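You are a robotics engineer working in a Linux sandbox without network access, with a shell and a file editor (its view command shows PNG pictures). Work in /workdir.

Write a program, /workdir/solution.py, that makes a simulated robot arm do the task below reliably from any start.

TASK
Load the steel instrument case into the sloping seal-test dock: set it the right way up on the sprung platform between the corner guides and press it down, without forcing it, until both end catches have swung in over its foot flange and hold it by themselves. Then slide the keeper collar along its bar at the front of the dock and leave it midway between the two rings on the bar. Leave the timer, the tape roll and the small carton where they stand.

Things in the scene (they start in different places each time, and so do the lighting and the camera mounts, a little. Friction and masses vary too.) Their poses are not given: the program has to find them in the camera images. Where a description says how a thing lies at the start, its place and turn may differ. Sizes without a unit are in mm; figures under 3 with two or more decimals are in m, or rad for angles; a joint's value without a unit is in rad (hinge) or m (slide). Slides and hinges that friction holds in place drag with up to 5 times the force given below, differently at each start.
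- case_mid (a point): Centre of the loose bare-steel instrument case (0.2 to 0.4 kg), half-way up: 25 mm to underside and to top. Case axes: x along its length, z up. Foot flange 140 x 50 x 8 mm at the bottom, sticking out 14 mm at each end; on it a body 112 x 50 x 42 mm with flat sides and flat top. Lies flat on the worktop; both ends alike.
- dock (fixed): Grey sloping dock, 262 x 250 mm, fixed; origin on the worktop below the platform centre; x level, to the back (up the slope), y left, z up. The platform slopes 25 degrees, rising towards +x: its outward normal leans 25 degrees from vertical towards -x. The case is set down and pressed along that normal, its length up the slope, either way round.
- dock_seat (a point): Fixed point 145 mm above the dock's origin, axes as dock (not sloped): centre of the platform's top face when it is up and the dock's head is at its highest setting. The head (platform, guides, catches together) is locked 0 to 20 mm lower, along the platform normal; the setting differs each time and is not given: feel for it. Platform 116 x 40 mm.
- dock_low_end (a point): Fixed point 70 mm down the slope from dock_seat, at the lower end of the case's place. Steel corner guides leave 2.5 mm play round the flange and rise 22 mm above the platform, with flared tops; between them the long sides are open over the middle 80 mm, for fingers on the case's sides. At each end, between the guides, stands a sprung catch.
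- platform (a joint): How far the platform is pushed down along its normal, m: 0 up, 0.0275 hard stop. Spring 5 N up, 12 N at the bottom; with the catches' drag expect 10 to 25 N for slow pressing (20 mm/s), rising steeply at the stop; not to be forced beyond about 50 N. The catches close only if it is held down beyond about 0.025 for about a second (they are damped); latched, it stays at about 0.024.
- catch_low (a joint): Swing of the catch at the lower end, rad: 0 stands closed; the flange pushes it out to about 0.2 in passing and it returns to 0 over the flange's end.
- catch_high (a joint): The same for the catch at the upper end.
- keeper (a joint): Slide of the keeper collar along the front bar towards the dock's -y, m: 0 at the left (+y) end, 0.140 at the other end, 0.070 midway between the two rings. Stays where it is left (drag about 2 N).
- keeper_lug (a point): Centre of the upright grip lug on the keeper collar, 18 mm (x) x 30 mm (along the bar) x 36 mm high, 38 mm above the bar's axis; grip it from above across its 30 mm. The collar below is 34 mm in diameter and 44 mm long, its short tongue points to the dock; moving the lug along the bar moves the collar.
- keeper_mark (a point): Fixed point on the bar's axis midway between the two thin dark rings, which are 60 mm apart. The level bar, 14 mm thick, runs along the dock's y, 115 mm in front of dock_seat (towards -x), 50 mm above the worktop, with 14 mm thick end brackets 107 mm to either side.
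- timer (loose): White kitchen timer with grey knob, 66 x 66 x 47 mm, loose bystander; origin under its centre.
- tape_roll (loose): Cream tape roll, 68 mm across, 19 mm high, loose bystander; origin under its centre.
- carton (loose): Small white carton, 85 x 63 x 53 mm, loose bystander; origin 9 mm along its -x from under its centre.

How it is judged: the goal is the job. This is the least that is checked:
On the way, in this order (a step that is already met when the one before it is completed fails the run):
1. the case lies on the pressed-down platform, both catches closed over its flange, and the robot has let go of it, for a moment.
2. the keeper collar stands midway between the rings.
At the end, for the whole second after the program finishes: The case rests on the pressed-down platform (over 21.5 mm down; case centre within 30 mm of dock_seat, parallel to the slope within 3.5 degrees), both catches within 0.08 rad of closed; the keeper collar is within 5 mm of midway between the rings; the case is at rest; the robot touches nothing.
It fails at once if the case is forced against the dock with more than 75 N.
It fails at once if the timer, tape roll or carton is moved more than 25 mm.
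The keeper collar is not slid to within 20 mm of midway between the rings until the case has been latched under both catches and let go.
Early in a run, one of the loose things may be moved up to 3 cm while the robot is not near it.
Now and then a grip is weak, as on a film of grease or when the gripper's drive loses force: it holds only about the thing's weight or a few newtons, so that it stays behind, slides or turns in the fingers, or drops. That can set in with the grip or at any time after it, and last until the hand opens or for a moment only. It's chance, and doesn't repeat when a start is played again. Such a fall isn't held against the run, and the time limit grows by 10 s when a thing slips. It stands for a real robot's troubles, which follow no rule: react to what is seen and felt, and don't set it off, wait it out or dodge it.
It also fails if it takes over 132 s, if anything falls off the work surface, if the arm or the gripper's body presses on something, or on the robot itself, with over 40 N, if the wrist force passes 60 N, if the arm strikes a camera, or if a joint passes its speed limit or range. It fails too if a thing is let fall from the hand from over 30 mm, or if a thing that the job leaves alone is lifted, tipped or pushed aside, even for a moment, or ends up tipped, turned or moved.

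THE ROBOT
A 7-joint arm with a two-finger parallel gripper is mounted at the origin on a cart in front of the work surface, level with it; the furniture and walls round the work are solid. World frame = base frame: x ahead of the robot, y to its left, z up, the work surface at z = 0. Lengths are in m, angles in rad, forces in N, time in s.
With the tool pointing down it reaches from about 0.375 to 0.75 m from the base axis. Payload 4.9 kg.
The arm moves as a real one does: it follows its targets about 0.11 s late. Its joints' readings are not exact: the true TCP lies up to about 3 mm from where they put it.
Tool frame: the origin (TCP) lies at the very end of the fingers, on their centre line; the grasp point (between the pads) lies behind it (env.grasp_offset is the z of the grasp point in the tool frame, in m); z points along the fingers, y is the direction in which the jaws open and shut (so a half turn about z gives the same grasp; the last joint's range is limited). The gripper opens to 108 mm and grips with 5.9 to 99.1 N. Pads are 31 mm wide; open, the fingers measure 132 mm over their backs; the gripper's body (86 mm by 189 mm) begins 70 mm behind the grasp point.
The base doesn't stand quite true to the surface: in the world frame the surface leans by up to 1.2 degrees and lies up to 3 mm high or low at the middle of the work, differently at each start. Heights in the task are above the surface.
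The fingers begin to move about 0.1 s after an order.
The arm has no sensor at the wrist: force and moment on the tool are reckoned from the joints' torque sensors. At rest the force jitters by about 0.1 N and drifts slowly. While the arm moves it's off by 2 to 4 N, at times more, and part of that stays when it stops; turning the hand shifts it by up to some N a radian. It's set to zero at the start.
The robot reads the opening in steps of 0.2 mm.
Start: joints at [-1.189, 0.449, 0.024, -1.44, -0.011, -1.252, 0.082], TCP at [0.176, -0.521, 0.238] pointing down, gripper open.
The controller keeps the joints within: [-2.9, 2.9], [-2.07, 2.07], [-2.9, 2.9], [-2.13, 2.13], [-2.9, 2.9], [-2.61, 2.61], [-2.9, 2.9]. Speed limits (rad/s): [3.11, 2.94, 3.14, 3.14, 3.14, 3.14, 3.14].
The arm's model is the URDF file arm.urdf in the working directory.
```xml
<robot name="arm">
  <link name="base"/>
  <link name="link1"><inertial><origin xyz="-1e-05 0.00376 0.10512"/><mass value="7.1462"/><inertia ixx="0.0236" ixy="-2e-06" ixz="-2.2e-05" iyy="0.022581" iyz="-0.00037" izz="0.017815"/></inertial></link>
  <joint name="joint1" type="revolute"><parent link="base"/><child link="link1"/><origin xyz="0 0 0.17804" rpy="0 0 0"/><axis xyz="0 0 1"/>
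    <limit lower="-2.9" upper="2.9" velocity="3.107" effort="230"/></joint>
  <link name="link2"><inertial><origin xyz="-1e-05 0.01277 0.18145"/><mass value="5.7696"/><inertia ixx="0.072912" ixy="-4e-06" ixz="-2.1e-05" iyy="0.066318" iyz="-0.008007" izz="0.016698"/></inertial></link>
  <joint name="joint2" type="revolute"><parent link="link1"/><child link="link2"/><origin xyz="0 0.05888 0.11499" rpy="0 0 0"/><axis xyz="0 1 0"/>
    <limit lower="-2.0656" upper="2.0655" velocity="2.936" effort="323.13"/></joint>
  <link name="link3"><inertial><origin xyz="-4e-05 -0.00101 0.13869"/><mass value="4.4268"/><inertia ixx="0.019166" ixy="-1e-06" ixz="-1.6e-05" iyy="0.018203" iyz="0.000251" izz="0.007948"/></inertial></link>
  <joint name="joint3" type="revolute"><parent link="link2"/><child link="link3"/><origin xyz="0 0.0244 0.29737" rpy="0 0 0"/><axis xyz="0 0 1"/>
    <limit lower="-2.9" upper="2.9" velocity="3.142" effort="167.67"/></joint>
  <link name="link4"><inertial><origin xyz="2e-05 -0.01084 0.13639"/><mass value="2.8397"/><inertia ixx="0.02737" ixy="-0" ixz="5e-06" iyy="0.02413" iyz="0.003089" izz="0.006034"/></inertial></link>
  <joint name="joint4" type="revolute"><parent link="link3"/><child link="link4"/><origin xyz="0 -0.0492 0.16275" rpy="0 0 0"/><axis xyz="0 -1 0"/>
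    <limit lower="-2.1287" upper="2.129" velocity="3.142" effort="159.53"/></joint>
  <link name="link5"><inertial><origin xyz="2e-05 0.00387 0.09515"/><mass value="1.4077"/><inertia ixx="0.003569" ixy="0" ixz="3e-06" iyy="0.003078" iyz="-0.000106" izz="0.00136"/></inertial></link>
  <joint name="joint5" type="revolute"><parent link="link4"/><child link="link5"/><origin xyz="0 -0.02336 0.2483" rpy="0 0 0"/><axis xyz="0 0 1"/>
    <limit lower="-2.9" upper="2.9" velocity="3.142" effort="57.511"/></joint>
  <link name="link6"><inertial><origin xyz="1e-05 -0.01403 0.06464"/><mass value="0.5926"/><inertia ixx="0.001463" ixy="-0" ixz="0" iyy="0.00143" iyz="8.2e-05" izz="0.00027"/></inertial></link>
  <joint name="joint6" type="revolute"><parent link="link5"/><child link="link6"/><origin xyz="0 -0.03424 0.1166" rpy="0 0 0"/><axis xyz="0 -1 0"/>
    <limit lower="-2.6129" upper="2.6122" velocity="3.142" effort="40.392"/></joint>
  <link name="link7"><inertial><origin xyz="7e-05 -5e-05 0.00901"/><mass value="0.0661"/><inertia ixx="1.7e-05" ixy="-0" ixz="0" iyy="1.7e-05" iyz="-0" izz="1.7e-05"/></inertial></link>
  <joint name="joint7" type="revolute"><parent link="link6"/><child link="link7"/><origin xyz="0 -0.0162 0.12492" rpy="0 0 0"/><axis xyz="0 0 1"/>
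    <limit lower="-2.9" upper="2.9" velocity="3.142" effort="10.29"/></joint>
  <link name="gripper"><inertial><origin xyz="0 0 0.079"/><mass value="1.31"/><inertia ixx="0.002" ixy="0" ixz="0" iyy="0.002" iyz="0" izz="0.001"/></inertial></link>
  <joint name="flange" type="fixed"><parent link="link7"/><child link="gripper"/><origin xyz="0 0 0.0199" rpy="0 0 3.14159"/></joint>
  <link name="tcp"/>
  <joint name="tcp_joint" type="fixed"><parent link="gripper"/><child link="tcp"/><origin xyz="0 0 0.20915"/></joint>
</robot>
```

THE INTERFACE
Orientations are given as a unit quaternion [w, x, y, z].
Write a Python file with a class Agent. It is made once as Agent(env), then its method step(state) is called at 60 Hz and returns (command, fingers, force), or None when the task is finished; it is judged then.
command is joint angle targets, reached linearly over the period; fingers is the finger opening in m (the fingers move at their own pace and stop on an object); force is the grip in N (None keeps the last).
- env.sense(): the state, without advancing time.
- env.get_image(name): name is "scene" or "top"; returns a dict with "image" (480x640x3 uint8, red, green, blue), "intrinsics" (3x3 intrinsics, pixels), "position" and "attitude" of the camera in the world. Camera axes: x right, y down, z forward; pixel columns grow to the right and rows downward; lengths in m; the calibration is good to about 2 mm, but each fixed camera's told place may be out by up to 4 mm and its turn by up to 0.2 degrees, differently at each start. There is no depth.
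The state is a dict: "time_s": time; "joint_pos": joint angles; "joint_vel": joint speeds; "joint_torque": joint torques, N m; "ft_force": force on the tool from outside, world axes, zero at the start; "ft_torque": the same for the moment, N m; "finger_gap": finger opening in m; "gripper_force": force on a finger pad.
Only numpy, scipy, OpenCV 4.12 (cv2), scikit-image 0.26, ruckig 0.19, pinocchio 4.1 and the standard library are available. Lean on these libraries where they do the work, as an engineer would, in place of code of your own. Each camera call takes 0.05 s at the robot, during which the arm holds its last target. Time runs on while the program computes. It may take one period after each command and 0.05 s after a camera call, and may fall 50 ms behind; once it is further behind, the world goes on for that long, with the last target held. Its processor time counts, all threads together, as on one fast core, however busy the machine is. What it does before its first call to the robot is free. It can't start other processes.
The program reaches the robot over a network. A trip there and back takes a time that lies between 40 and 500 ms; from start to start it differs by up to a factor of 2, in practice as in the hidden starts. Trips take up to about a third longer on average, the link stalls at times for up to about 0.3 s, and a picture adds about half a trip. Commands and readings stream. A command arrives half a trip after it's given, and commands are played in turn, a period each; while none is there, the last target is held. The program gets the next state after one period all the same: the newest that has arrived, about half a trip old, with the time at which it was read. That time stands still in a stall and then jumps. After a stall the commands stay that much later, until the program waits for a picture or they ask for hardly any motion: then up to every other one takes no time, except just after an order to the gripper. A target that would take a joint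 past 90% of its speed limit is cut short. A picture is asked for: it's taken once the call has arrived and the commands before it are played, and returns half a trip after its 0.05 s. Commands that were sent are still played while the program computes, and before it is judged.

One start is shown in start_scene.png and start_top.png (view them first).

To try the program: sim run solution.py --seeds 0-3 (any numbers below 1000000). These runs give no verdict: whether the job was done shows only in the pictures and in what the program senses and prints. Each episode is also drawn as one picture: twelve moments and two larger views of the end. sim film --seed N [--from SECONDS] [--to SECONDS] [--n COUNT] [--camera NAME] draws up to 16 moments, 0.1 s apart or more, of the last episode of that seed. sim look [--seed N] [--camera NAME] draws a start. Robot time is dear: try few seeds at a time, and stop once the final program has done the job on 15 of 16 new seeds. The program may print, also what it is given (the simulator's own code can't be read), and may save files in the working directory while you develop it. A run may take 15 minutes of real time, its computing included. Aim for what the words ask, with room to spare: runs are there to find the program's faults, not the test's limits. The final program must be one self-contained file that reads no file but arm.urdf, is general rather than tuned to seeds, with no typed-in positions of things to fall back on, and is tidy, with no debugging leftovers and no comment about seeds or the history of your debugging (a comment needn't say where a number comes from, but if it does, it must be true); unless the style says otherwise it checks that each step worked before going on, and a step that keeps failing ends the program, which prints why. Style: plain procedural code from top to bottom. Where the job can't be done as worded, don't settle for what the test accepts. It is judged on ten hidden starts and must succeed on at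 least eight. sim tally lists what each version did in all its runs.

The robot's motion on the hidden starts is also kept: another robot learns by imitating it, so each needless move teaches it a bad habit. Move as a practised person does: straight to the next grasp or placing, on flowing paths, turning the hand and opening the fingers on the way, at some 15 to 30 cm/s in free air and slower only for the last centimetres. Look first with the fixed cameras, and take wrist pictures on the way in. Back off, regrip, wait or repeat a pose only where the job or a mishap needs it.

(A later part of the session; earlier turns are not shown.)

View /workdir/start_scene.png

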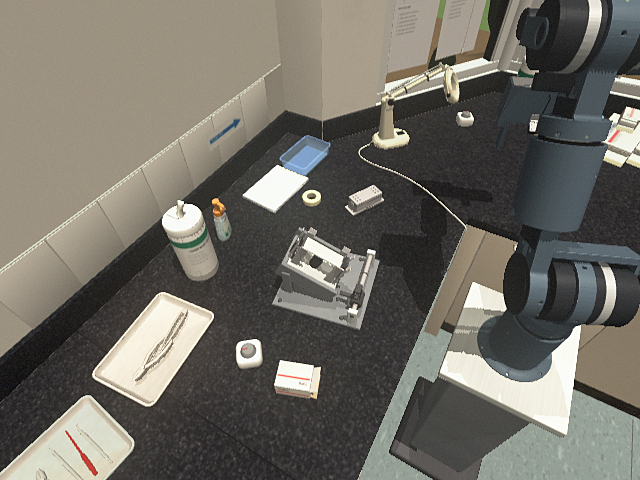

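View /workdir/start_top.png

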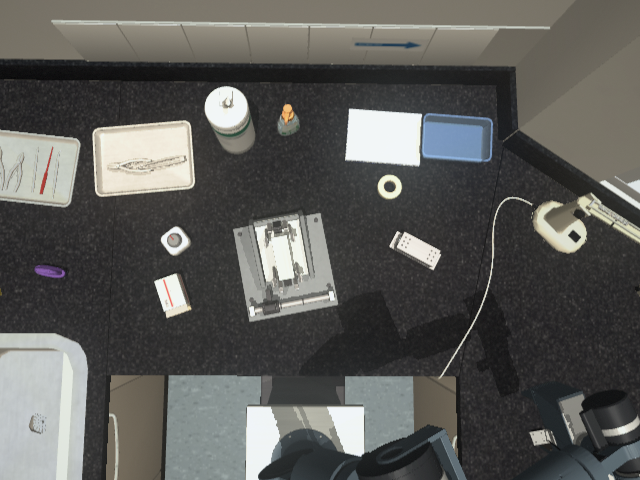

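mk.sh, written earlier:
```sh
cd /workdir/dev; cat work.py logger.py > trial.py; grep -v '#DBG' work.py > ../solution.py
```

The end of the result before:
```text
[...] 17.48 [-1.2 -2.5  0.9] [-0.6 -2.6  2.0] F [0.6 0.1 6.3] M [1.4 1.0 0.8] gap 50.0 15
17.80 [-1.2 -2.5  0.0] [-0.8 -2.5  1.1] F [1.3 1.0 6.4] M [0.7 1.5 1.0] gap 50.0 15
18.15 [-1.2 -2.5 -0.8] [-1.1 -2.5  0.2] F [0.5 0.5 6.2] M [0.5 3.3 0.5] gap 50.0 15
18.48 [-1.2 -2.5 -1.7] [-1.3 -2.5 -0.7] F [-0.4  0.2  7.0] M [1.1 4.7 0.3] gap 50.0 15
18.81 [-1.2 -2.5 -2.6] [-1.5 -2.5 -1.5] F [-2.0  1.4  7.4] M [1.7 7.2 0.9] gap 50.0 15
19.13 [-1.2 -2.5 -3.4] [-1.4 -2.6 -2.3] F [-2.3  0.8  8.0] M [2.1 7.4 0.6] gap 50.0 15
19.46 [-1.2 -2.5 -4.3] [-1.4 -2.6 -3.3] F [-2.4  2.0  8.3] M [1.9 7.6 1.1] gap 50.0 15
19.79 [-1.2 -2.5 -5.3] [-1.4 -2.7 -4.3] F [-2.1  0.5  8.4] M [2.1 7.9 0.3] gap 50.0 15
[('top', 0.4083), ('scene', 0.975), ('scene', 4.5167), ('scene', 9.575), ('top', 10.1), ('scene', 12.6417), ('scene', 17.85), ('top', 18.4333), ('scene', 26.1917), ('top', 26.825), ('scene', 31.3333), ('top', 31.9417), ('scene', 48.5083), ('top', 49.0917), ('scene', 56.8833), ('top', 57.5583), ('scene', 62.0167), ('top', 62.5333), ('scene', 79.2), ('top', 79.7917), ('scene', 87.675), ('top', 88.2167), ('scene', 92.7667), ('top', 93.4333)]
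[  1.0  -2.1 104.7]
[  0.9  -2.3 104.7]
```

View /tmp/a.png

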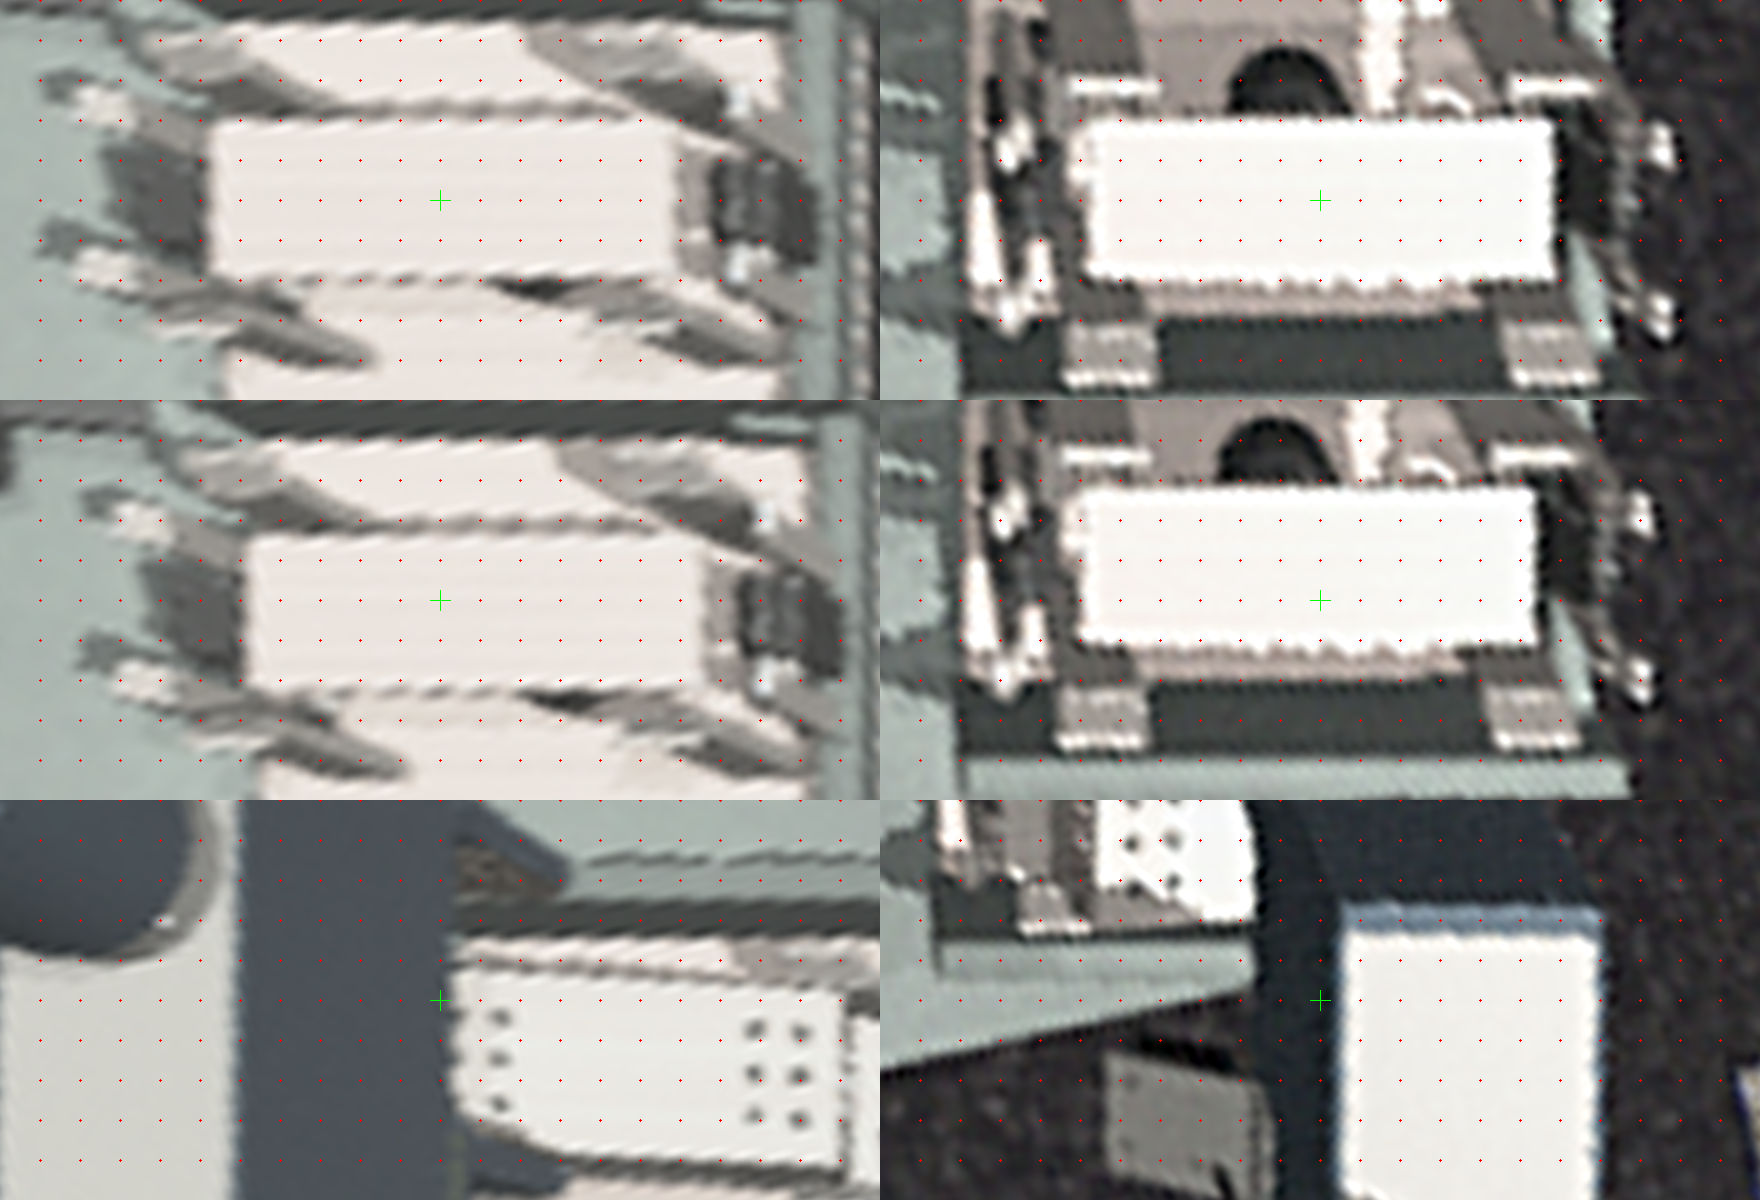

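```bash
cd /workdir/dev; cat > exp.py <<'E'

def press(arm, site, seated):
    axes = site.platform[:3, :3]
    aim = (arm.target[:3, 3] - seated[:3, 3]) @ axes
    arm.grip=90
    def go(p,v):
        nonlocal aim
        p=np.array(p)*.001; n=int(np.linalg.norm(p-aim)/v/DT)+1; a=aim.copy()
        for k in range(n):
            if np.linalg.norm(arm.state['ft_force']-arm.rest_force)>30: raise Failure('force')
            aim=a+(p-a)*(k+1)/n; yield from send(arm, moved(seated, axes @ aim))
    yield from go((2,0,20),.02)
    yield from go((2,0,5),.006)
    r=[]
    for p in ((6,0,5),(-4,0,5),(1.5,0,5),(1.5,5,5),(1.5,-5,5)):
        yield from go(p,.015); yield from hold(arm,.8)
        r.append((hand_pose(arm)[:3,3]-seated[:3,3])@axes*1e3); print(p,r[-1].round(1),((arm.state['ft_force']-arm.rest_force)@axes).round(1),(arm.state['ft_torque']@axes).round(2))
    print('CENTRE u %.1f (+-%.1f) y %.1f (+-%.1f) yaw %.0f'%((r[0][0]+r[1][0])/2,(r[0][0]-r[1][0])/2,(r[3][1]+r[4][1])/2,(r[3][1]-r[4][1])/2,np.degrees(site.dock[1,0])))
    raise Failure('exp')
E
cat work.py exp.py logger.py > trial.py; cd ..; for s in 15 11 7 3; do sim run dev/trial.py --seeds $s > /tmp/o$s & done; wait; cat /tmp/o15 /tmp/o11 /tmp/o7 /tmp/o3 | grep -v 'drawn\|peaks\|printed\|collar\|case\|1 run'
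```

```text
seed 15: ran (22.22 s, 0.53 s of it while the program computed)
    /workdir/logs/2df639.pkl
    dock 17.3 0.95
    under [ 0.4 -0.4] 0.5 34.8 0.99
       match [0.  2.  7.5] [0. 0. 0.] [3.1 4.1]
       match [-1.  2.  6.] [0. 0. 0.] [3.4 4.1]
    (6, 0, 5) [ 5.1 -0.4  4.5] [-5.8 -0.9  4.7] [0.2  1.18 0.17]
    (-4, 0, 5) [0.4 0.3 6. ] [16.  -2.9 -2.8] [-0.21 -3.4   0.43]
    (1.5, 0, 5) [0.8 0.  4.7] [-0.6 -0.2  3.6] [0.17 0.35 0.06]
    (1.5, 5, 5) [1.6 1.7 5.1] [-0.1 -9.8  4.1] [-1.85  0.29  0.61]
    (1.5, -5, 5) [ 1.7 -2.   5.2] [ 0.6  8.1 -1.9] [1.63 0.45 0.66]
    CENTRE u 2.7 (+-2.4) y -0.2 (+-1.8) yaw -16
    Stopped: exp.
seed 11: ran (19.97 s, 0.41 s of it while the program computed)
    /workdir/logs/dccfa6.pkl
    dock 10.0 0.91
    under [-1.   1.4] -0.8 35.8 0.84
       match [4. 2. 5.] [0. 0. 0.] [3.  3.9]
       match [3.5 2.5 4. ] [0. 0. 0.] [3.2 3.9]
    (6, 0, 5) [ 3.5 -0.7  4.3] [-11.7   2.8   1.3] [ 0.38  3.24 -0.06]
    (-4, 0, 5) [-1.8  0.5  5.4] [10.5 -0.9  0.5] [-0.41 -1.39 -0.07]
    (1.5, 0, 5) [ 1.4 -0.1  4.9] [ 0.   1.  -0.4] [0.02 0.75 0.01]
    (1.5, 5, 5) [0.9 1.9 4.7] [ 0.4 -8.4  0.8] [-2.04  0.65 -0.27]
    (1.5, -5, 5) [ 2.  -3.2  5.3] [ 0.2  7.5 -0.1] [ 1.31  0.83 -0.24]
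    CENTRE u 0.8 (+-2.7) y -0.7 (+-2.6) yaw -23
    Stopped: exp.
seed 7: ran (20.59 s, 0.55 s of it while the program computed)
    /workdir/logs/98601b.pkl
    dock 17.5 0.91
    under [-1.2  0.2] 0.1 29.0 0.9
       match [4.  2.  2.5] [0. 0. 0.] [2.5 3.3]
       match [3. 2. 1.] [0. 0. 0.] [2.6 3.8]
    (6, 0, 5) [ 2.7 -0.2  4.1] [-12.9  -0.4   3.7] [0.18 3.72 0.34]
    (-4, 0, 5) [-2.4  0.3  5.4] [ 8.  -2.1 -2.5] [-0.26 -0.81  0.11]
    (1.5, 0, 5) [ 1.5 -0.1  5. ] [-0.7 -0.2 -0.2] [0.06 0.97 0.11]
    (1.5, 5, 5) [1.3 0.8 4.4] [  0.2 -10.6   0.7] [-2.29  0.88  0.64]
    (1.5, -5, 5) [ 1.7 -3.4  5.2] [-0.6  5.5 -0.9] [1.4  1.02 0.47]
    CENTRE u 0.2 (+-2.5) y -1.3 (+-2.1) yaw -19
    Stopped: exp.
seed 3: ran (21.42 s, 0.47 s of it while the program computed)
    /workdir/logs/9e8b00.pkl
    dock 2.9 0.92
    under [20.6 -4.1] -0.3 27.1 0.87
       match [ 2.  -2.  -2.5] [0. 0. 0.] [3.2 3.7]
       match [ 1.5 -1.5 -1.5] [0. 0. 0.] [3.8 3.8]
    (6, 0, 5) [2.8 0.4 4.5] [-10.    0.7   2.2] [ 0.12  3.22 -0.04]
    (-4, 0, 5) [-2.5 -0.1  5.2] [ 8.1 -1.3 -1.2] [-0.06 -0.41 -0.13]
    (1.5, 0, 5) [ 1.4 -0.   5.2] [-1.4  0.1 -1. ] [ 0.07  1.14 -0.02]
    (1.5, 5, 5) [2.1 0.9 5.2] [ -0.3 -14.   -3.2] [-3.31  1.28 -0.24]
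    (1.5, -5, 5) [ 1.3 -4.2  4.9] [ 0.   4.1 -0.3] [ 0.96  1.05 -0.22]
    CENTRE u 0.1 (+-2.6) y -1.7 (+-2.6) yaw 25
    Stopped: exp.
```

```bash
cd /workdir && sh dev/mk.sh; cat dev/mk.sh; wc -l dev/work.py; cat dev/work.py
```

```bash
cd /workdir && cat dev/logger.py dev/show.py dev/exp.py; ls logs | tail -20; sim tally
```

```text
cd /workdir/dev; cat work.py logger.py > trial.py; grep -v '#DBG' work.py > ../solution.py
858 dev/work.py
"""Load the instrument case into the sloping dock, latch it, then centre the keeper collar.

The job is the generator `run`, near the end of the file; it yields one command per period.
Poses are 4x4 matrices in the world frame; lengths are in m, angles in rad, forces in N.
"""
from types import SimpleNamespace

import cv2
import numpy as np
import pinocchio as pin
import ruckig
from scipy.interpolate import BSpline
from scipy.ndimage import map_coordinates
from scipy.optimize import least_squares
from scipy.spatial.transform import Rotation

cv2.setNumThreads(1)

DT = 1 / 60
X, Y, Z = np.eye(3)

# The dock, in its own frame. Plate and bracket sizes were measured in camera pictures.
SLOPE = np.radians(25)
SEAT = np.array([0, 0, 0.145])
PLATE_FRONT, PLATE_BACK, PLATE_SIDE, PLATE_TOP = -0.1430, 0.1182, 0.1243, 0.012
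BRACKET_Y, BRACKET_TOP = 0.107, 0.066
BAR = np.array([-0.115, 0, 0.050])
LUG_WIDTH, LUG_ABOVE_BAR = 0.030, 0.038
GUIDE_HEIGHT, STOP_DEPTH, LATCHED_DEPTH = 0.022, 0.0275, 0.024

# The case, about its centre. The vent holes in its top were measured in camera pictures.
BODY_X, FLANGE_X, CASE_Y, CASE_Z, FLANGE_TOP = 0.056, 0.070, 0.025, 0.025, -0.017
VENTS = np.array([(x, y, CASE_Z) for x in (-0.045, -0.033, 0.033, 0.045) for y in (-0.012, 0, 0.012)])

OPEN_FOR_CASE, OPEN_IN_DOCK = 0.078, 0.066
# Boxes in the tool frame round the gripper's body and the fingers open for the case.
OPEN_HAND = [((-0.028, -0.097, -0.25), (0.028, 0.097, -0.078)),
             ((-0.018, 0.037, -0.08), (0.018, 0.055, 0.002)),
             ((-0.018, -0.055, -0.08), (0.018, -0.037, 0.002))]
# The light grip lets the case slide and turn in the fingers before it can be forced.
CARRY_GRIP, LIGHT_GRIP, FIRM_GRIP = 60.0, 15.0, 30.0
PRESS_SPEED = 0.02
# Readings come late and the arm is stiff (about 20 N/mm along the fingers), so where something
# hard may be met the target runs at most this far ahead of the last known position.
SAFE_LEAD = 0.0013
COLLAR_LAG = 0.0015  # how far the collar trails the target as the arm yields to its drag
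TRIES = 4


class Failure(Exception):
    """A step cannot be completed; the message says why."""


# ---------------------------------------------------------------- geometry

def pose(position=(0, 0, 0), turn=(0, 0, 0)):
    """Pose from a position and a rotation vector."""
    T = np.eye(4)
    T[:3, :3] = pin.exp3(np.asarray(turn, float))
    T[:3, 3] = position
    return T


def moved(T, shift):
    """T shifted by a world vector."""
    return pose(shift) @ T


def apply(T, points):
    return points @ T[:3, :3].T + T[:3, 3]


def between(A, B):
    """B as seen from A."""
    return np.linalg.inv(A) @ B


def angle_between(A, B):
    return np.linalg.norm(pin.log3(A[:3, :3].T @ B[:3, :3]))


def grid(*axes):
    """Every combination of the axes' values, one per row."""
    return np.stack(np.meshgrid(*axes, indexing="ij"), axis=-1).reshape(-1, len(axes))


def either_way(limit, step):
    count = round(limit / step)
    return np.arange(-count, count + 1) * step


def platform_pose(dock, setting):
    """Centre of the raised platform's top at the head's setting: x up the slope, z the normal."""
    return dock @ pose(SEAT, -SLOPE * Y) @ pose(-setting * Z)


def hand_over(frame, height):
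    """Tool pose pointing down the frame's z, fingertips at `height`, jaws along its y."""
    return frame @ pose(height * Z, np.pi * X)


# ---------------------------------------------------------------- pictures

def take_picture(env, name, camera_error=np.zeros(6)):
    shot = env.get_image(name)
    w, x, y, z = shot["attitude"]
    gray = cv2.GaussianBlur(shot["image"].astype(np.float32).mean(axis=2), (0, 0), 0.5)
    view = SimpleNamespace(gray=gray, K=shot["intrinsics"], p=shot["position"],
                           R=pin.Quaternion(w, x, y, z).normalized().matrix())
    return corrected(view, camera_error)


def corrected(view, error):
    """The view with its camera shifted by error[:3] and turned by error[3:]."""
    return SimpleNamespace(gray=view.gray, K=view.K, p=view.p + error[:3], R=pin.exp3(error[3:]) @ view.R)


def project(view, points):
    rays = (points - view.p).reshape(-1, 3) @ (view.R @ view.K.T)
    return (rays[:, :2] / rays[:, 2:]).reshape(*points.shape[:-1], 2)


def hidden_by(view, points, box, low, high):
    """Which points have a box (pose, and corners in its own frame) between them and the camera."""
    to_box = np.linalg.inv(box)
    eye = apply(to_box, view.p)
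    ray = apply(to_box, points) - eye
    a, b = (np.array(low) - eye) / ray, (np.array(high) - eye) / ray
    enter, leave = np.minimum(a, b).max(axis=1), np.maximum(a, b).min(axis=1)
    return (enter < leave) & (enter < 1)


def within_reach(points):
    radius = np.linalg.norm(points[..., :2], axis=-1)
    return (radius > 0.3) & (radius < 0.8)


# ---------------------------------------------------------------- finding things by their edges

def edge(a, b, inward, step=0.004):
    """Samples of a straight edge, shape (n, 3, 3): each a point, a second point just along
    the edge, and a third just inside the bright face that the edge bounds."""
    a, b = np.array(a, float), np.array(b, float)
    length = np.linalg.norm(b - a)
    count = max(2, round(length / step))
    points = a + np.outer((np.arange(count) + 0.5) / count, b - a)
    return np.stack([points, points + (b - a) / length * 1e-3, points + inward * 1e-3], axis=1)


def rectangle(centre, half_x, half_y, trim=0.002):
    """The four edges of a level rectangle, short of its corners."""
    return np.concatenate([
        edge(centre + s * a * half_a - b * (half_b - trim),
             centre + s * a * half_a + b * (half_b - trim), -s * a)
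        for a, b, half_a, half_b in ((X, Y, half_x, half_y), (Y, X, half_y, half_x))
        for s in (-1, 1)])


def edge_directions(view, edges):
    """Each edge sample in the picture: its pixel, unit tangent and unit normal to the bright side."""
    pixel, ahead, inside = np.moveaxis(project(view, edges), 1, 0)
    tangent = (ahead - pixel) / np.linalg.norm(ahead - pixel, axis=1, keepdims=True)
    normal = tangent[:, ::-1] * [-1, 1]
    return pixel, tangent, normal * np.sign(np.sum((inside - pixel) * normal, axis=1, keepdims=True))


def find_steps(view, edges, reach):
    """The strongest step to brighter within `reach` pixels across each edge sample:
    its pixel, the direction searched, and whether it is distinct."""
    pixel, tangent, normal = edge_directions(view, edges)
    offsets = np.arange(-reach - 1, reach + 1.01, 0.25)
    strip = (pixel[:, None, None] + normal[:, None, None] * offsets[:, None, None]
             + tangent[:, None, None] * np.array([[-1], [0], [1]]))
    profile = map_coordinates(view.gray, [strip[..., 1], strip[..., 0]], order=1).mean(axis=2)
    rise = profile[:, 6:] - profile[:, :-6]
    rows, best = np.arange(len(rise)), rise[:, 1:-1].argmax(axis=1) + 1
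    before, peak, after = (rise[rows, best + k] for k in (-1, 0, 1))
    fine = np.clip(0.5 * (before - after) / np.minimum(before - 2 * peak + after, -1e-6), -1, 1)
    found = pixel + normal * (offsets[best + 3] + 0.25 * fine)[:, None]
    return found, normal, (peak > 8) & (peak >= np.maximum(before, after))


def fit_edges(model, start, spread, reaches):
    """Fit parameters so that model(parameters), a list of (view, edges), lies on the pictures'
    edges; `spread` is how far each may be from `start`. Also gives the share of edges matched."""
    def misses(x, steps):
        return np.concatenate([
            np.where(distinct, np.sum((project(view, edges[:, 0]) - found) * normal, axis=1), 9.0)
            for (view, edges), (found, normal, distinct) in zip(model(x), steps)])

    def residuals(x, steps, scale):
        miss = misses(x, steps) / scale
        return np.r_[np.sign(miss) * np.sqrt(np.log1p(miss ** 2)), (x - start) / spread]

    x = start
    for reach in reaches:
        steps = [find_steps(view, edges, reach) for view, edges in model(x)]
        x = least_squares(residuals, x, args=(steps, 0.2 * reach), x_scale=spread, max_nfev=5).x
    return x, np.mean(np.abs(misses(x, steps)) < 0.7)


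def search_outline(view, outline, height, yaws, allowed, cell=0.004):
    """Slide and turn a level outline over the arm's reach at the given height.
    Gives the best (x, y, yaw) among the places for which allowed(points) holds."""
    margin = int(np.linalg.norm(outline[:, 0, :2], axis=1).max() / cell) + 2
    xs, ys = np.arange(0.1, 0.92, cell), np.arange(-0.75, 0.75, cell)
    places = grid(xs, ys, [height]).reshape(len(xs), len(ys), 3)
    plan = cv2.remap(view.gray, project(view, places).astype(np.float32), None, cv2.INTER_LINEAR)
    gx, gy = np.gradient(np.log(cv2.GaussianBlur(plan, (0, 0), 1.0) + 10))
    strength = np.hypot(gx, gy) + 0.06
    gx, gy = gx / strength, gy / strength
    centres = places[margin:-margin, margin:-margin]
    rows, columns = centres.shape[:2]
    barred = np.where(allowed(centres), 0, -1e6).astype(np.float32)
    best = (-np.inf, None)
    for yaw in yaws:
        turned = apply(pose(turn=yaw * Z), outline)
        cells = np.rint(turned[:, 0, :2] / cell).astype(int) + margin
        inwards = np.round((turned[:, 2, :2] - turned[:, 0, :2]) * 1e3, 3).tolist()
        slopes = {d: d[0] * gx + d[1] * gy for d in set(map(tuple, inwards))}
        score = barred.copy()
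        for (i, j), d in zip(cells, inwards):
            score += slopes[tuple(d)][i:i + rows, j:j + columns]
        i, j = np.unravel_index(score.argmax(), score.shape)
        if score[i, j] > best[0]:
            best = (score[i, j], (*centres[i, j, :2], yaw))
    return best[1]


def plate_edges(step):
    """The base plate's outline, without the stretch of its back that the housing overhangs."""
    front, back, side, top = PLATE_FRONT, PLATE_BACK, PLATE_SIDE, PLATE_TOP
    edges = [edge((front, -0.12, top), (front, 0.12, top), X, step)]
    for s in (-1, 1):
        edges.append(edge((front + 0.005, s * side, top), (back - 0.005, s * side, top), -s * Y, step))
        edges.append(edge((back, s * 0.088, top), (back, s * 0.12, top), -X, step / 2))
    return np.concatenate(edges)


def find_dock(top, scene):
    """The poses of dock and platform, and both cameras' errors, fitted to the two pictures."""
    x, y, yaw = search_outline(top, plate_edges(0.016), PLATE_TOP,
                               np.radians(either_way(45, 3)), within_reach)
    rough = pose((x, y, 0), yaw * Z)
    frame = np.concatenate([plate_edges(0.007)] + [
        rectangle(np.array([BAR[0], s * BRACKET_Y, BRACKET_TOP]), 0.0123, 0.0063) for s in (-1, 1)])
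    behind_housing = hidden_by(scene, apply(rough, frame[:, 0]), rough,
                               (-0.06, -0.075, 0), (0.11, 0.075, 0.12))
    platform = rectangle(np.zeros(3), 0.058, 0.0204, trim=0.008)
    along = np.abs(platform[:, 0, 0])
    platform = platform[(along > 0.055) | (along < 0.036)]
    parts = [(top, frame), (scene, frame[~behind_housing])]

    def model(p):
        dock = rough @ pose(p[:3], p[3:6])
        head = platform_pose(dock, p[6])
        return [(corrected(view, error), np.concatenate([apply(dock, fixed), apply(head, platform)]))
                for (view, fixed), error in zip(parts, p[7:].reshape(2, 6))]

    start = np.r_[np.zeros(6), 0.01, np.zeros(12)]
    camera_spread = [0.002] * 3 + [0.0015] * 3
    spread = np.r_[0.05, 0.05, 0.0025, 0.012, 0.012, 0.1, 0.008, camera_spread, camera_spread]
    p, matched = fit_edges(model, start, spread, (5, 3, 2, 1.5))
    print('dock',np.round(p[6]*1e3,1),round(matched,2)) #DBG
    if matched < 0.5:
        raise Failure("the dock is not recognised in the pictures")
    dock = rough @ pose(p[:3], p[3:6])
    return dock, platform_pose(dock, np.clip(p[6], 0, 0.02)), {"top": p[7:13], "scene": p[13:]}


def find_collar(view, dock):
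    """The collar's y in the dock's frame: where its silhouette is darkest against its surroundings."""
    zoom, radius = 4, 48
    corner = project(view, apply(dock, BAR)).astype(int) - radius
    patch = view.gray[corner[1]:corner[1] + 2 * radius, corner[0]:corner[0] + 2 * radius]
    dark = cv2.resize(60 / (patch + 20), None, fx=zoom, fy=zoom, interpolation=cv2.INTER_LINEAR)
    contrast = dark - cv2.GaussianBlur(dark, (0, 0), 1.2 * zoom)

    def cylinder(size, ends):
        return np.array([(size * np.cos(a), y, size * np.sin(a)) for a in either_way(3.0, 0.4) for y in ends])

    def score(y):
        collar = dock @ pose(BAR + y * Y)
        facing = np.sign(apply(np.linalg.inv(collar), view.p)[1])
        mask = np.zeros(dark.shape, np.uint8)
        for corners, shade in ((cylinder(0.017, (-0.022, 0.022)), 1),
                               (grid((0, 0.05), (-0.007, 0.007), (-0.004, 0.004)), 1),
                               (cylinder(0.007, (facing * 0.022, facing * 0.05)), 0),
                               (grid((-0.009, 0.009), (-0.015, 0.015), (0.015, 0.056)), 1)):
            pixels = (project(view, apply(collar, corners)) - corner + 0.5) * zoom - 0.5
            cv2.fillConvexPoly(mask, cv2.convexHull(np.rint(pixels).astype(np.int32)), shade)
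        return cv2.mean(contrast, mask)[0]

    places = either_way(0.072, 0.001)
    scores = [score(y) for y in places]
    print('collar',round(places[np.argmax(scores)]*1e3,1),round(max(scores),3),round(np.max(np.where(abs(places-places[np.argmax(scores)])>.008,scores,0)),3)) #DBG
    if max(scores) < 0.003:
        raise Failure("the keeper collar is not recognised in the picture")
    return places[np.argmax(scores)]


# ---------------------------------------------------------------- finding the case

def spot_map(view):
    """At twice the picture's size, 0 to 1: how much darker each point is than all round it.
    The case's vent holes stand out in it, in light or shadow."""
    large = cv2.resize(view.gray, None, fx=2, fy=2, interpolation=cv2.INTER_CUBIC)
    shade = np.log(large.clip(0) + 10)
    ring = np.zeros((9, 9), np.uint8)
    ring[[0, 8, 4, 4, 1, 1, 7, 7], [4, 4, 0, 8, 1, 7, 1, 7]] = 1
    return cv2.GaussianBlur(np.clip(4 * (cv2.erode(shade, ring) - shade), 0, 1), (0, 0), 1.0)


def spots_at(view, spots, points):
    """The spot map read at world points of shape (n, m, 3)."""
    return cv2.remap(spots, (2 * project(view, points) + 0.5).astype(np.float32), None, cv2.INTER_LINEAR)


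def case_edges(view, case):
    """The edges of the case's upward faces that the camera can see, in the case's frame."""
    edges = [rectangle(CASE_Z * Z, BODY_X, CASE_Y)]
    for s in (-1, 1):
        edges.append(edge((s * FLANGE_X, -0.023, FLANGE_TOP), (s * FLANGE_X, 0.023, FLANGE_TOP), -s * X))
        for side in (-1, 1):
            edges.append(edge((s * 0.060, side * CASE_Y, FLANGE_TOP),
                              (s * 0.068, side * CASE_Y, FLANGE_TOP), -side * Y))
    edges = np.concatenate(edges)
    body = np.array([BODY_X + 0.003, CASE_Y + 0.001, CASE_Z - 0.001])
< truncated lines 331-510 >
...get_velocity = [length], [end_speed]
    limits.max_velocity, limits.max_acceleration, limits.max_jerk = [speed], [0.7], [4.0]
    ruckig.Ruckig(1).calculate(limits, timing)

    t, pace = 0.0, 1.0
    while t < timing.duration and pace > 0:
        if pace < 1 or alarm():
            pace -= DT / 0.3
        t = min(t + pace * DT, timing.duration)
        share = timing.at_time(t)[0][0] / length
        turned = np.clip((share - 0.08) / 0.84, 0, 1)
        target = start @ pose(turn=turn * turned ** 2 * (3 - 2 * turned))
        target[:3, 3] = [np.interp(share * along[-1], along, column) for column in curve.T]
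        yield from send(arm, target)
    return pace == 1


def feel_towards(arm, goal):
    """Creep straight to the goal, or as far as something in the way allows."""
    start, rest_force = arm.target, arm.state["ft_force"]
    way = goal[:3, 3] - start[:3, 3]
    length, aim = np.linalg.norm(way), 0.0
    while aim < length and np.linalg.norm(arm.state["ft_force"] - rest_force) < 12:
        reached = (hand_pose(arm)[:3, 3] - start[:3, 3]) @ way / length
        aim += np.clip(reached + 2 * SAFE_LEAD - aim, 0.001 * DT, PRESS_SPEED * DT)
        yield from send(arm, moved(start, way * aim / length))


def holding(arm, width):
    return abs(arm.state["finger_gap"] - width) < 0.004


def close_on(arm, width, grip):
    """Close the fingers; tells whether they hold something of this width."""
    arm.opening, arm.grip = width - 0.012, grip
    yield from hold(arm, 2.0, lambda: arm.state["gripper_force"] > 0.5 * grip
                    or arm.state["finger_gap"] < width - 0.008)
    return holding(arm, width)


def open_to(arm, opening):
    arm.opening = opening
    if not (yield from hold(arm, 2.5, lambda: arm.state["finger_gap"] > opening - 0.008)):
        raise Failure("the fingers do not open")


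def look(arm, site, *cameras):
    """Let the arm catch up with its target, then take pictures."""
    yield from hold(arm, 0.15)
    views = [take_picture(arm.env, name, site.camera_errors[name]) for name in cameras]
    arm.state = arm.env.sense()
    return views


# ---------------------------------------------------------------- the steps of the job

def survey(arm):
    """Find dock, platform, collar and case from the starting pose."""
    top, scene = take_picture(arm.env, "top"), take_picture(arm.env, "scene")
    dock, platform, errors = find_dock(top, scene)
    top, scene = corrected(top, errors["top"]), corrected(scene, errors["scene"])
    arm.info=dict(dock=dock,plat=platform,err=errors) #DBG
    case = find_case_on_worktop(top, dock)
    if case is None:
        case = find_case_on_worktop(scene, dock)
    if case is None:
        raise Failure("the case is not seen on the worktop")
    # side_error: how much further to the dock's left the cameras see the hand than the joints put it.
    site = SimpleNamespace(dock=dock, platform=platform, camera_errors=errors, side_error=0.0,
                           collar=find_collar(top, dock), lookout=arm.target, resting_place=case)
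    return site, case


def on_worktop(site, case):
    local = between(site.dock, case)
    return abs(local[2, 3] - CASE_Z) < 0.002 and local[2, 2] > 0.999


def in_guides(site, case):
    local = between(site.platform, case)
    return (abs(local[0, 3]) < 0.009 and abs(local[1, 3]) < 0.005
            and local[2, 3] < CASE_Z + 0.008 and abs(local[0, 0]) > 0.98)


def latched(site, case):
    """Whether both ends of the case stay down by themselves."""
    local = between(site.platform, case)
    higher_end = local[2, 3] - CASE_Z + FLANGE_X * abs(local[2, 0])
    return in_guides(site, case) and higher_end < -LATCHED_DEPTH + 0.006


def handiest(arm, site, case):
    """The case's pose, end for end if that saves the hand turning on the way to it and on to the dock."""
    def turning(option):
        return angle_between(arm.target, hand_over(option, 0)) + angle_between(option, site.platform)

    return min(case, case @ pose(turn=np.pi * Z), key=turning)


def travel(arm, site, goal):
    """Come down on the goal from above, passing well over the dock if it is in the way."""
    here, there = arm.target[:3, 3], goal[:3, 3]
    lead_in = there - 0.1 * goal[:3, 2]
    line = apply(np.linalg.inv(site.dock), np.linspace(here, there, 20))
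    if np.any(np.all(np.abs(line[:, :2]) < 0.17, axis=1)):
        via = [np.r_[here[:2], 0.31], np.r_[lead_in[:2], 0.31]]
    else:
        via = [np.r_[lead_in[:2], max(lead_in[2], here[2])]]
    yield from move(arm, goal, via)


def pick_up(arm, site, case, first_try):
    """Grip the case across its middle; gives its pose in the tool frame, or None."""
    arm.opening = OPEN_FOR_CASE
    case = handiest(arm, site, case)
    above = hand_over(case, CASE_Z + 0.022)
    yield from travel(arm, site, above)
    if on_worktop(site, case):
        # It may have been moved since it was seen, so look again with the fingers right over it.
        scene, = yield from look(arm, site, "scene")
        seen = find_case_under_hand(scene, case, above)
        if seen is None and first_try:
            return None
        site.resting_place = case = case if seen is None else seen
        yield from move(arm, hand_over(case, arm.env.grasp_offset),
                        [apply(case, (CASE_Z + 0.018) * Z)], speed=0.15)
    else:
        yield from hold(arm, 0.6)
        yield from feel_towards(arm, hand_over(case, 0))
    gripped = yield from close_on(arm, 2 * CASE_Y, CARRY_GRIP)
    return between(arm.target, case) if gripped else None


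def bring_to_guides(arm, site, in_hand):
    """Carry the case over the dock, see how it sits in the hand there, and bring it square to
    the guides' tops. Gives the tool pose that would rest it on the raised platform, or None."""
    def dropped():
        return not holding(arm, 2 * CASE_Y)

    normal = site.platform[:3, 2]
    on_platform = site.platform @ pose(CASE_Z * Z)
    to_entry = (GUIDE_HEIGHT + 0.002) * normal
    hover = moved(on_platform, to_entry + 0.006 * normal + 0.025 * Z) @ np.linalg.inv(in_hand)
    here, there = arm.target[:3, 3], hover[:3, 3]
    via = [np.r_[here[:2], max(here[2], there[2]) + 0.035], there + 0.045 * Z]
    arm.grip = CARRY_GRIP
    if not (yield from move(arm, hover, via, alarm=dropped)):
        return None

    views = yield from look(arm, site, "scene", "top")
    expected = hand_pose(arm) @ in_hand
    case = find_case_near(views, expected)
    if case is None or dropped() or angle_between(expected, case) > 0.2:
        return None
    offset = between(expected, case)
    if abs(offset[0, 3]) > 0.016 or offset[2, 3] < -0.022:
        return None
    site.side_error = offset[1, 3]
    seated = on_platform @ np.linalg.inv(in_hand @ offset)

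    entry = moved(seated, to_entry)
    arm.rest_force, arm.grip = arm.state["ft_force"], LIGHT_GRIP
    arrived = yield from move(arm, entry, [entry[:3, 3] + 0.012 * normal], speed=0.1,
                              end_speed=PRESS_SPEED, alarm=dropped)
    return seated if arrived else None


def grip_in_guides(arm, site, case):
    """Take hold of the case where it lies between the guides.
    Gives the tool pose that would rest it on the raised platform, or None."""
    arm.opening = OPEN_FOR_CASE
    x, y, z = between(site.platform, case)[:3, 3]
    centre = site.platform @ pose((x, y - site.side_error, z))
    if np.linalg.norm(between(centre, arm.target)[:2, 3]) > 0.025:
        yield from travel(arm, site, hand_over(centre, CASE_Z + 0.03))
    yield from move(arm, hand_over(centre, arm.env.grasp_offset),
                    [apply(centre, (CASE_Z + 0.025) * Z)], speed=0.15)
    gripped = yield from close_on(arm, 2 * CASE_Y, LIGHT_GRIP)
    arm.rest_force = arm.state["ft_force"]
    return moved(arm.target, (CASE_Z - z) * site.platform[:3, 2]) if gripped else None


def press(arm, site, seated):
    """Press the held case along the normal until the platform's stop is felt, and keep it there
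    while the catches close. `seated` is the tool pose with the case on the raised platform.
    Gives "done", "slipped", "jammed" (on the guides' tops) or "stuck" (further down)."""
    axes = site.platform[:3, :3]
    aim = (arm.target[:3, 3] - seated[:3, 3]) @ axes
    surface, resisted = None, False
    lowest, lowest_at, pressing_since = np.inf, None, None
    while True:
        now = arm.state["time_s"]
        force = (arm.state["ft_force"] - arm.rest_force) @ axes
        height = (hand_pose(arm)[:3, 3] - seated[:3, 3]) @ axes[:, 2]
        if height < lowest - 0.0005:
            lowest, lowest_at = height, now
        if surface is None and force[2] > 4.5 and height < 0.008:
            surface = max(height - 0.001, 0.0)
            print('touch',round(height*1e3,1)) #DBG
        stop = (surface or 0.0) - STOP_DEPTH

        if not holding(arm, 2 * CASE_Y) or height < -STOP_DEPTH - 0.005:
            return "slipped"
        if force[2] < 18 or height > stop + 0.003:
            pressing_since = None
        elif pressing_since is None:
            pressing_since = now
        elif now - pressing_since > 0.7:
            print('stop',round(height*1e3,1),np.round(force,1),np.round(aim*1e3,1),resisted) #DBG
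            return "done"
        if now - lowest_at > 2.5:
            print('stall',round(height*1e3,1),np.round(force,1),np.round(aim*1e3,1)) #DBG
            return "jammed" if height > 0.004 else "stuck"

        # The way is taken as free to just short of the stop, unless something resists sooner.
        resisted = resisted or np.linalg.norm(force) > 20
        free_to = height if resisted else min(height, stop + 0.002)
        if height < stop + 0.003:
            arm.grip = FIRM_GRIP
        if force[2] > 38:
            aim[2] += 0.002 * DT
        elif force[2] < 26:
            aim[2] -= np.clip(8 * (aim[2] - free_to + SAFE_LEAD), 0, PRESS_SPEED) * DT
        # Give way sideways to the guides.
        aim[:2] += 0.0002 * (force[:2] - np.clip(force[:2], -5, 5)) * DT
        yield from send(arm, moved(seated, axes @ aim))


def put_back(arm, site):
    """Lower a badly held case to where it was taken from; in a light grip it settles flat."""
    place = hand_over(site.resting_place, arm.env.grasp_offset)
    arm.grip = CARRY_GRIP
    yield from travel(arm, site, moved(place, 0.07 * Z))
    arm.grip = LIGHT_GRIP / 2
    if holding(arm, 2 * CASE_Y):
        yield from move(arm, place, speed=0.04)
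        yield from hold(arm, 0.2)


def fetch_and_press(arm, site, case, first_try):
    """One try at loading the case; gives how it went. The case is at rest or out of the hand after it."""
    if in_guides(site, case):
        seated = yield from grip_in_guides(arm, site, case)
        return "missed" if seated is None else (yield from press(arm, site, seated))

    in_hand = yield from pick_up(arm, site, case, first_try)
    if in_hand is None:
        return "missed"
    for _ in range(2):
        seated = yield from bring_to_guides(arm, site, in_hand)
        if seated is None:
            break
        outcome = yield from press(arm, site, seated)
        if outcome != "jammed":
            return outcome
        yield from move(arm, moved(arm.target, 0.025 * site.platform[:3, 2]), speed=0.1)
    if not holding(arm, 2 * CASE_Y):
        return "dropped"
    yield from put_back(arm, site)
    return "put back"


def let_go(arm, site):
    """Open the hand and draw it back along the fingers, clear of whatever lies under it."""
    over_platform = between(site.platform, arm.target)[:3, 3]
    if np.linalg.norm(over_platform[:2]) < 0.06:
        opening, rise = OPEN_IN_DOCK, 0.105 - over_platform[2]
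    else:
        opening, rise = OPEN_FOR_CASE, 0.12 - arm.target[2, 3]
    yield from open_to(arm, opening)
    if rise > 0.005:
        yield from move(arm, moved(arm.target, -rise * arm.target[:3, 2]))


def see_where_case_is(arm, site):
    """Look for the case in the dock, then where it last rested, then everywhere with the arm out of the way."""
    in_dock = site.platform @ pose((CASE_Z - LATCHED_DEPTH) * Z)
    scene, top = yield from look(arm, site, "scene", "top")
    case = find_case_near([scene, top], in_dock)
    if case is not None and in_guides(site, case):
        return case
    case = find_case_under_hand(scene, site.resting_place, arm.target)
    if case is not None:
        return case

    yield from travel(arm, site, site.lookout)
    scene, top = yield from look(arm, site, "scene", "top")
    case = find_case_near([scene, top], in_dock)
    if case is None or not in_guides(site, case):
        case = find_case_on_worktop(top, site.dock)
    if case is None:
        case = find_fallen_case(top, scene)
    if case is None:
        raise Failure("the case has fallen over or out of reach")
    return case


def load_case(arm, site, case):
    for attempt in range(TRIES):
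        outcome = yield from fetch_and_press(arm, site, case, attempt == 0)
        yield from let_go(arm, site)
        case = yield from see_where_case_is(arm, site)
        if outcome == "done":
            if latched(site, case):
                return
            outcome = "not held by both catches"
        print(f"Loading the case, try {attempt + 1}: {outcome}.")
    raise Failure("the case does not latch in the dock")


def slide_keeper(arm, site):
    """Slide the collar to the middle of the bar, withdraw out of the top camera's way and check."""
    left = site.dock[:3, 1]
    for _ in range(TRIES):
        lug = site.dock @ pose(BAR + (site.collar - site.side_error) * Y + LUG_ABOVE_BAR * Z)
        yield from move(arm, hand_over(lug, -0.008), [np.r_[lug[:2, 3], arm.target[2, 3]]], speed=0.25)
        gripped = yield from close_on(arm, LUG_WIDTH, FIRM_GRIP)
        if gripped:
            way = site.collar + np.sign(site.collar) * COLLAR_LAG
            yield from move(arm, moved(arm.target, -way * left), speed=0.1)
            yield from hold(arm, 0.1)
            gripped = holding(arm, LUG_WIDTH)
        yield from open_to(arm, OPEN_IN_DOCK)
        yield from move(arm, moved(arm.target, 0.1 * Z - 0.2 * left), [arm.target[:3, 3] + 0.12 * Z])
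        top, = yield from look(arm, site, "top")
        site.collar = find_collar(top, site.dock)
        if abs(site.collar) < 0.0035:
            return
        if gripped and abs(site.collar) < 0.008:
            site.side_error += site.collar
    raise Failure("the keeper collar does not stay midway between the rings")


def run(arm):
    try:
        site, case = survey(arm)
        yield from load_case(arm, site, case)
        yield from slide_keeper(arm, site)
        print("Done: the case is latched and the collar is centred.")
    except Failure as reason:
        print(f"Stopped: {reason}.")


class Agent:
    def __init__(self, env):
        self.arm = make_arm(env)
        self.job = run(self.arm)

    def step(self, state):
        self.arm.state = state
        return next(self.job, None)
```

```text

import pickle as _pk, os as _os
_Base=Agent
class _Env:
    def __init__(s,env,put): s.e=env;s.put=put;s.grasp_offset=env.grasp_offset
    def sense(s): return s.e.sense()
    def get_image(s,n):
        im=s.e.get_image(n); s.put('im',(n,im,s.e.sense(),0)); return im
class Agent(_Base):
    def __init__(s,env):
        name='/workdir/logs/%s.pkl'%_os.urandom(3).hex(); print(name); s.f=open(name,'wb'); s.sent=False
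        super().__init__(_Env(env,s.put))
    def put(s,k,v): _pk.dump((k,v),s.f); s.f.flush()
    def step(s,st):
        r=super().step(st); s.put('st',st); s.put('cmd',r)
        if not s.sent and hasattr(s.arm,'info'): s.put('info',s.arm.info); s.sent=True
        return r
import sys,pickle,os
sys.path.insert(0,'/workdir/dev'); os.chdir('/workdir')
from work import *
np.set_printoptions(suppress=True,precision=1,linewidth=200,floatmode='fixed')
class E0:
    def __init__(s,im=None): s.im=im
    def get_image(s,n): return s.im
    def sense(s): return dict(joint_pos=np.zeros(7),finger_gap=.1)
arm=make_arm(E0())
def load(n):
    f=open('/workdir/logs/%s.pkl'%n,'rb'); L=dict(im=[],st=[],cmd=[],info=[])
    try:
        while 1: k,v=pickle.load(f); L[k].append(v)
    except Exception: pass
    L['info']=L['info'][0]; return L
def table(L,t0=0,t1=999,k=12):
    plat=L["info"]["plat"]; R=plat[:3,:3]
    for i in range(0,len(L['st'])-1,k):
        s,c=L['st'][i],L['cmd'][i]
        if t0<=s['time_s']<=t1:
            a=between(plat,tool_pose(arm,s['joint_pos'])); b=between(plat,tool_pose(arm,c[0]))
            print('%4d %.2f'%(i,s['time_s']),b[:3,3]*1e3,a[:3,3]*1e3,'F',s['ft_force']@R,'M',s['ft_torque']@R*10,'gap %.1f %.0f'%(s['finger_gap']*1e3,s['gripper_force']))
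def crops(L,r=60,k=5):
    plat=L["info"]["plat"]; T=[]
    for n,im,s,i in L['im'][2:]:
        v=take_picture(E0(im),n,L['info']['err'][n]); c=project(v,tool_pose(arm,s['joint_pos'])[:3,3]).astype(int)
        T.append(cv2.resize(np.ascontiguousarray(im['image'][c[1]-r:c[1]+r,c[0]-r:c[0]+r,::-1]),None,fx=k,fy=k,interpolation=cv2.INTER_CUBIC))
    while len(T)%3:T.append(T[0]*0)
    cv2.imwrite('/tmp/a.png',np.vstack([np.hstack(T[k:k+3]) for k in range(0,len(T),3)]))
if __name__=='__main__':
    L=load(sys.argv[1]); table(L,*map(eval,sys.argv[2:])); crops(L)

def press(arm, site, seated):
    axes = site.platform[:3, :3]
    aim = (arm.target[:3, 3] - seated[:3, 3]) @ axes
    arm.grip=90
    def go(p,v):
        nonlocal aim
        p=np.array(p)*.001; n=int(np.linalg.norm(p-aim)/v/DT)+1; a=aim.copy()
        for k in range(n):
            if np.linalg.norm(arm.state['ft_force']-arm.rest_force)>30: raise Failure('force')
            aim=a+(p-a)*(k+1)/n; yield from send(arm, moved(seated, axes @ aim))
    yield from go((2,0,20),.02)
    yield from go((2,0,5),.006)
    r=[]
    for p in ((6,0,5),(-4,0,5),(1.5,0,5),(1.5,5,5),(1.5,-5,5)):
        yield from go(p,.015); yield from hold(arm,.8)
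        r.append((hand_pose(arm)[:3,3]-seated[:3,3])@axes*1e3); print(p,r[-1].round(1),((arm.state['ft_force']-arm.rest_force)@axes).round(1),(arm.state['ft_torque']@axes).round(2))
    print('CENTRE u %.1f (+-%.1f) y %.1f (+-%.1f) yaw %.0f'%((r[0][0]+r[1][0])/2,(r[0][0]-r[1][0])/2,(r[3][1]+r[4][1])/2,(r[3][1]-r[4][1])/2,np.degrees(site.dock[1,0])))
    raise Failure('exp')
578aa0.pkl
586eae.pkl
65886c.pkl
6960d0.pkl
69c9a3.pkl
6c4884.pkl
878742.pkl
8e1d2d.pkl
98601b.pkl
9e8b00.pkl
a1b2ed.pkl
a94d45.pkl
ac5759.pkl
c776b7.pkl
dccfa6.pkl
e4948a.pkl
f024a6.pkl
fa445c.pkl
fba553.pkl
feeedb.pkl
versions 1-1: 4 runs
version 2, dev/grab.py: 20 runs, on seeds 4-23; peak wrist force 0 N, highest fall 0 mm, largest shift of a thing to be left alone 0 mm
version 3, dev/trial.py: 2 runs, on seeds 0-1; peak wrist force 74 N, highest fall 0 mm, largest shift of a thing to be left alone 0 mm
version 4, dev/trial.py: 3 runs, on seeds 0-2; peak wrist force 77 N, highest fall 0 mm, largest shift of a thing to be left alone 0 mm
version 5, dev/trial.py: 2 runs, on seeds 1-2; peak wrist force 70 N, highest fall 0 mm, largest shift of a thing to be left alone 0 mm
version 6, dev/trial.py: 3 runs, on seeds 0-2; peak wrist force 64 N, highest fall 0 mm, largest shift of a thing to be left alone 0 mm
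version 7, dev/trial1.py: 1 runs, on seeds 2; peak wrist force 32 N, highest fall 0 mm, largest shift of a thing to be left alone 0 mm
version 8, dev/trial2.py: 1 runs, on seeds 2; peak wrist force 34 N, highest fall 0 mm, largest shift of a thing to be left alone 0 mm
version 9, dev/trial.py: 8 runs, on seeds 2-9; peak wrist force 46 N, highest fall 0 mm, largest shift of a thing to be left alone 0 mm
version 10, dev/trial.py: 1 runs, on seeds 2; peak wrist force 44 N, highest fall 0 mm, largest shift of a thing to be left alone 0 mm
version 11, dev/trial.py: 1 runs, on seeds 2; peak wrist force 28 N, highest fall 0 mm, largest shift of a thing to be left alone 0 mm
version 12, dev/trial.py: 8 runs, on seeds 10-17; peak wrist force 38 N, highest fall 0 mm, largest shift of a thing to be left alone 0 mm
version 13, dev/trial.py: 4 runs, on seeds 3,7,11,15; peak wrist force 16 N, highest fall 0 mm, largest shift of a thing to be left alone 0 mm
The program as it stands hasn't run.
```

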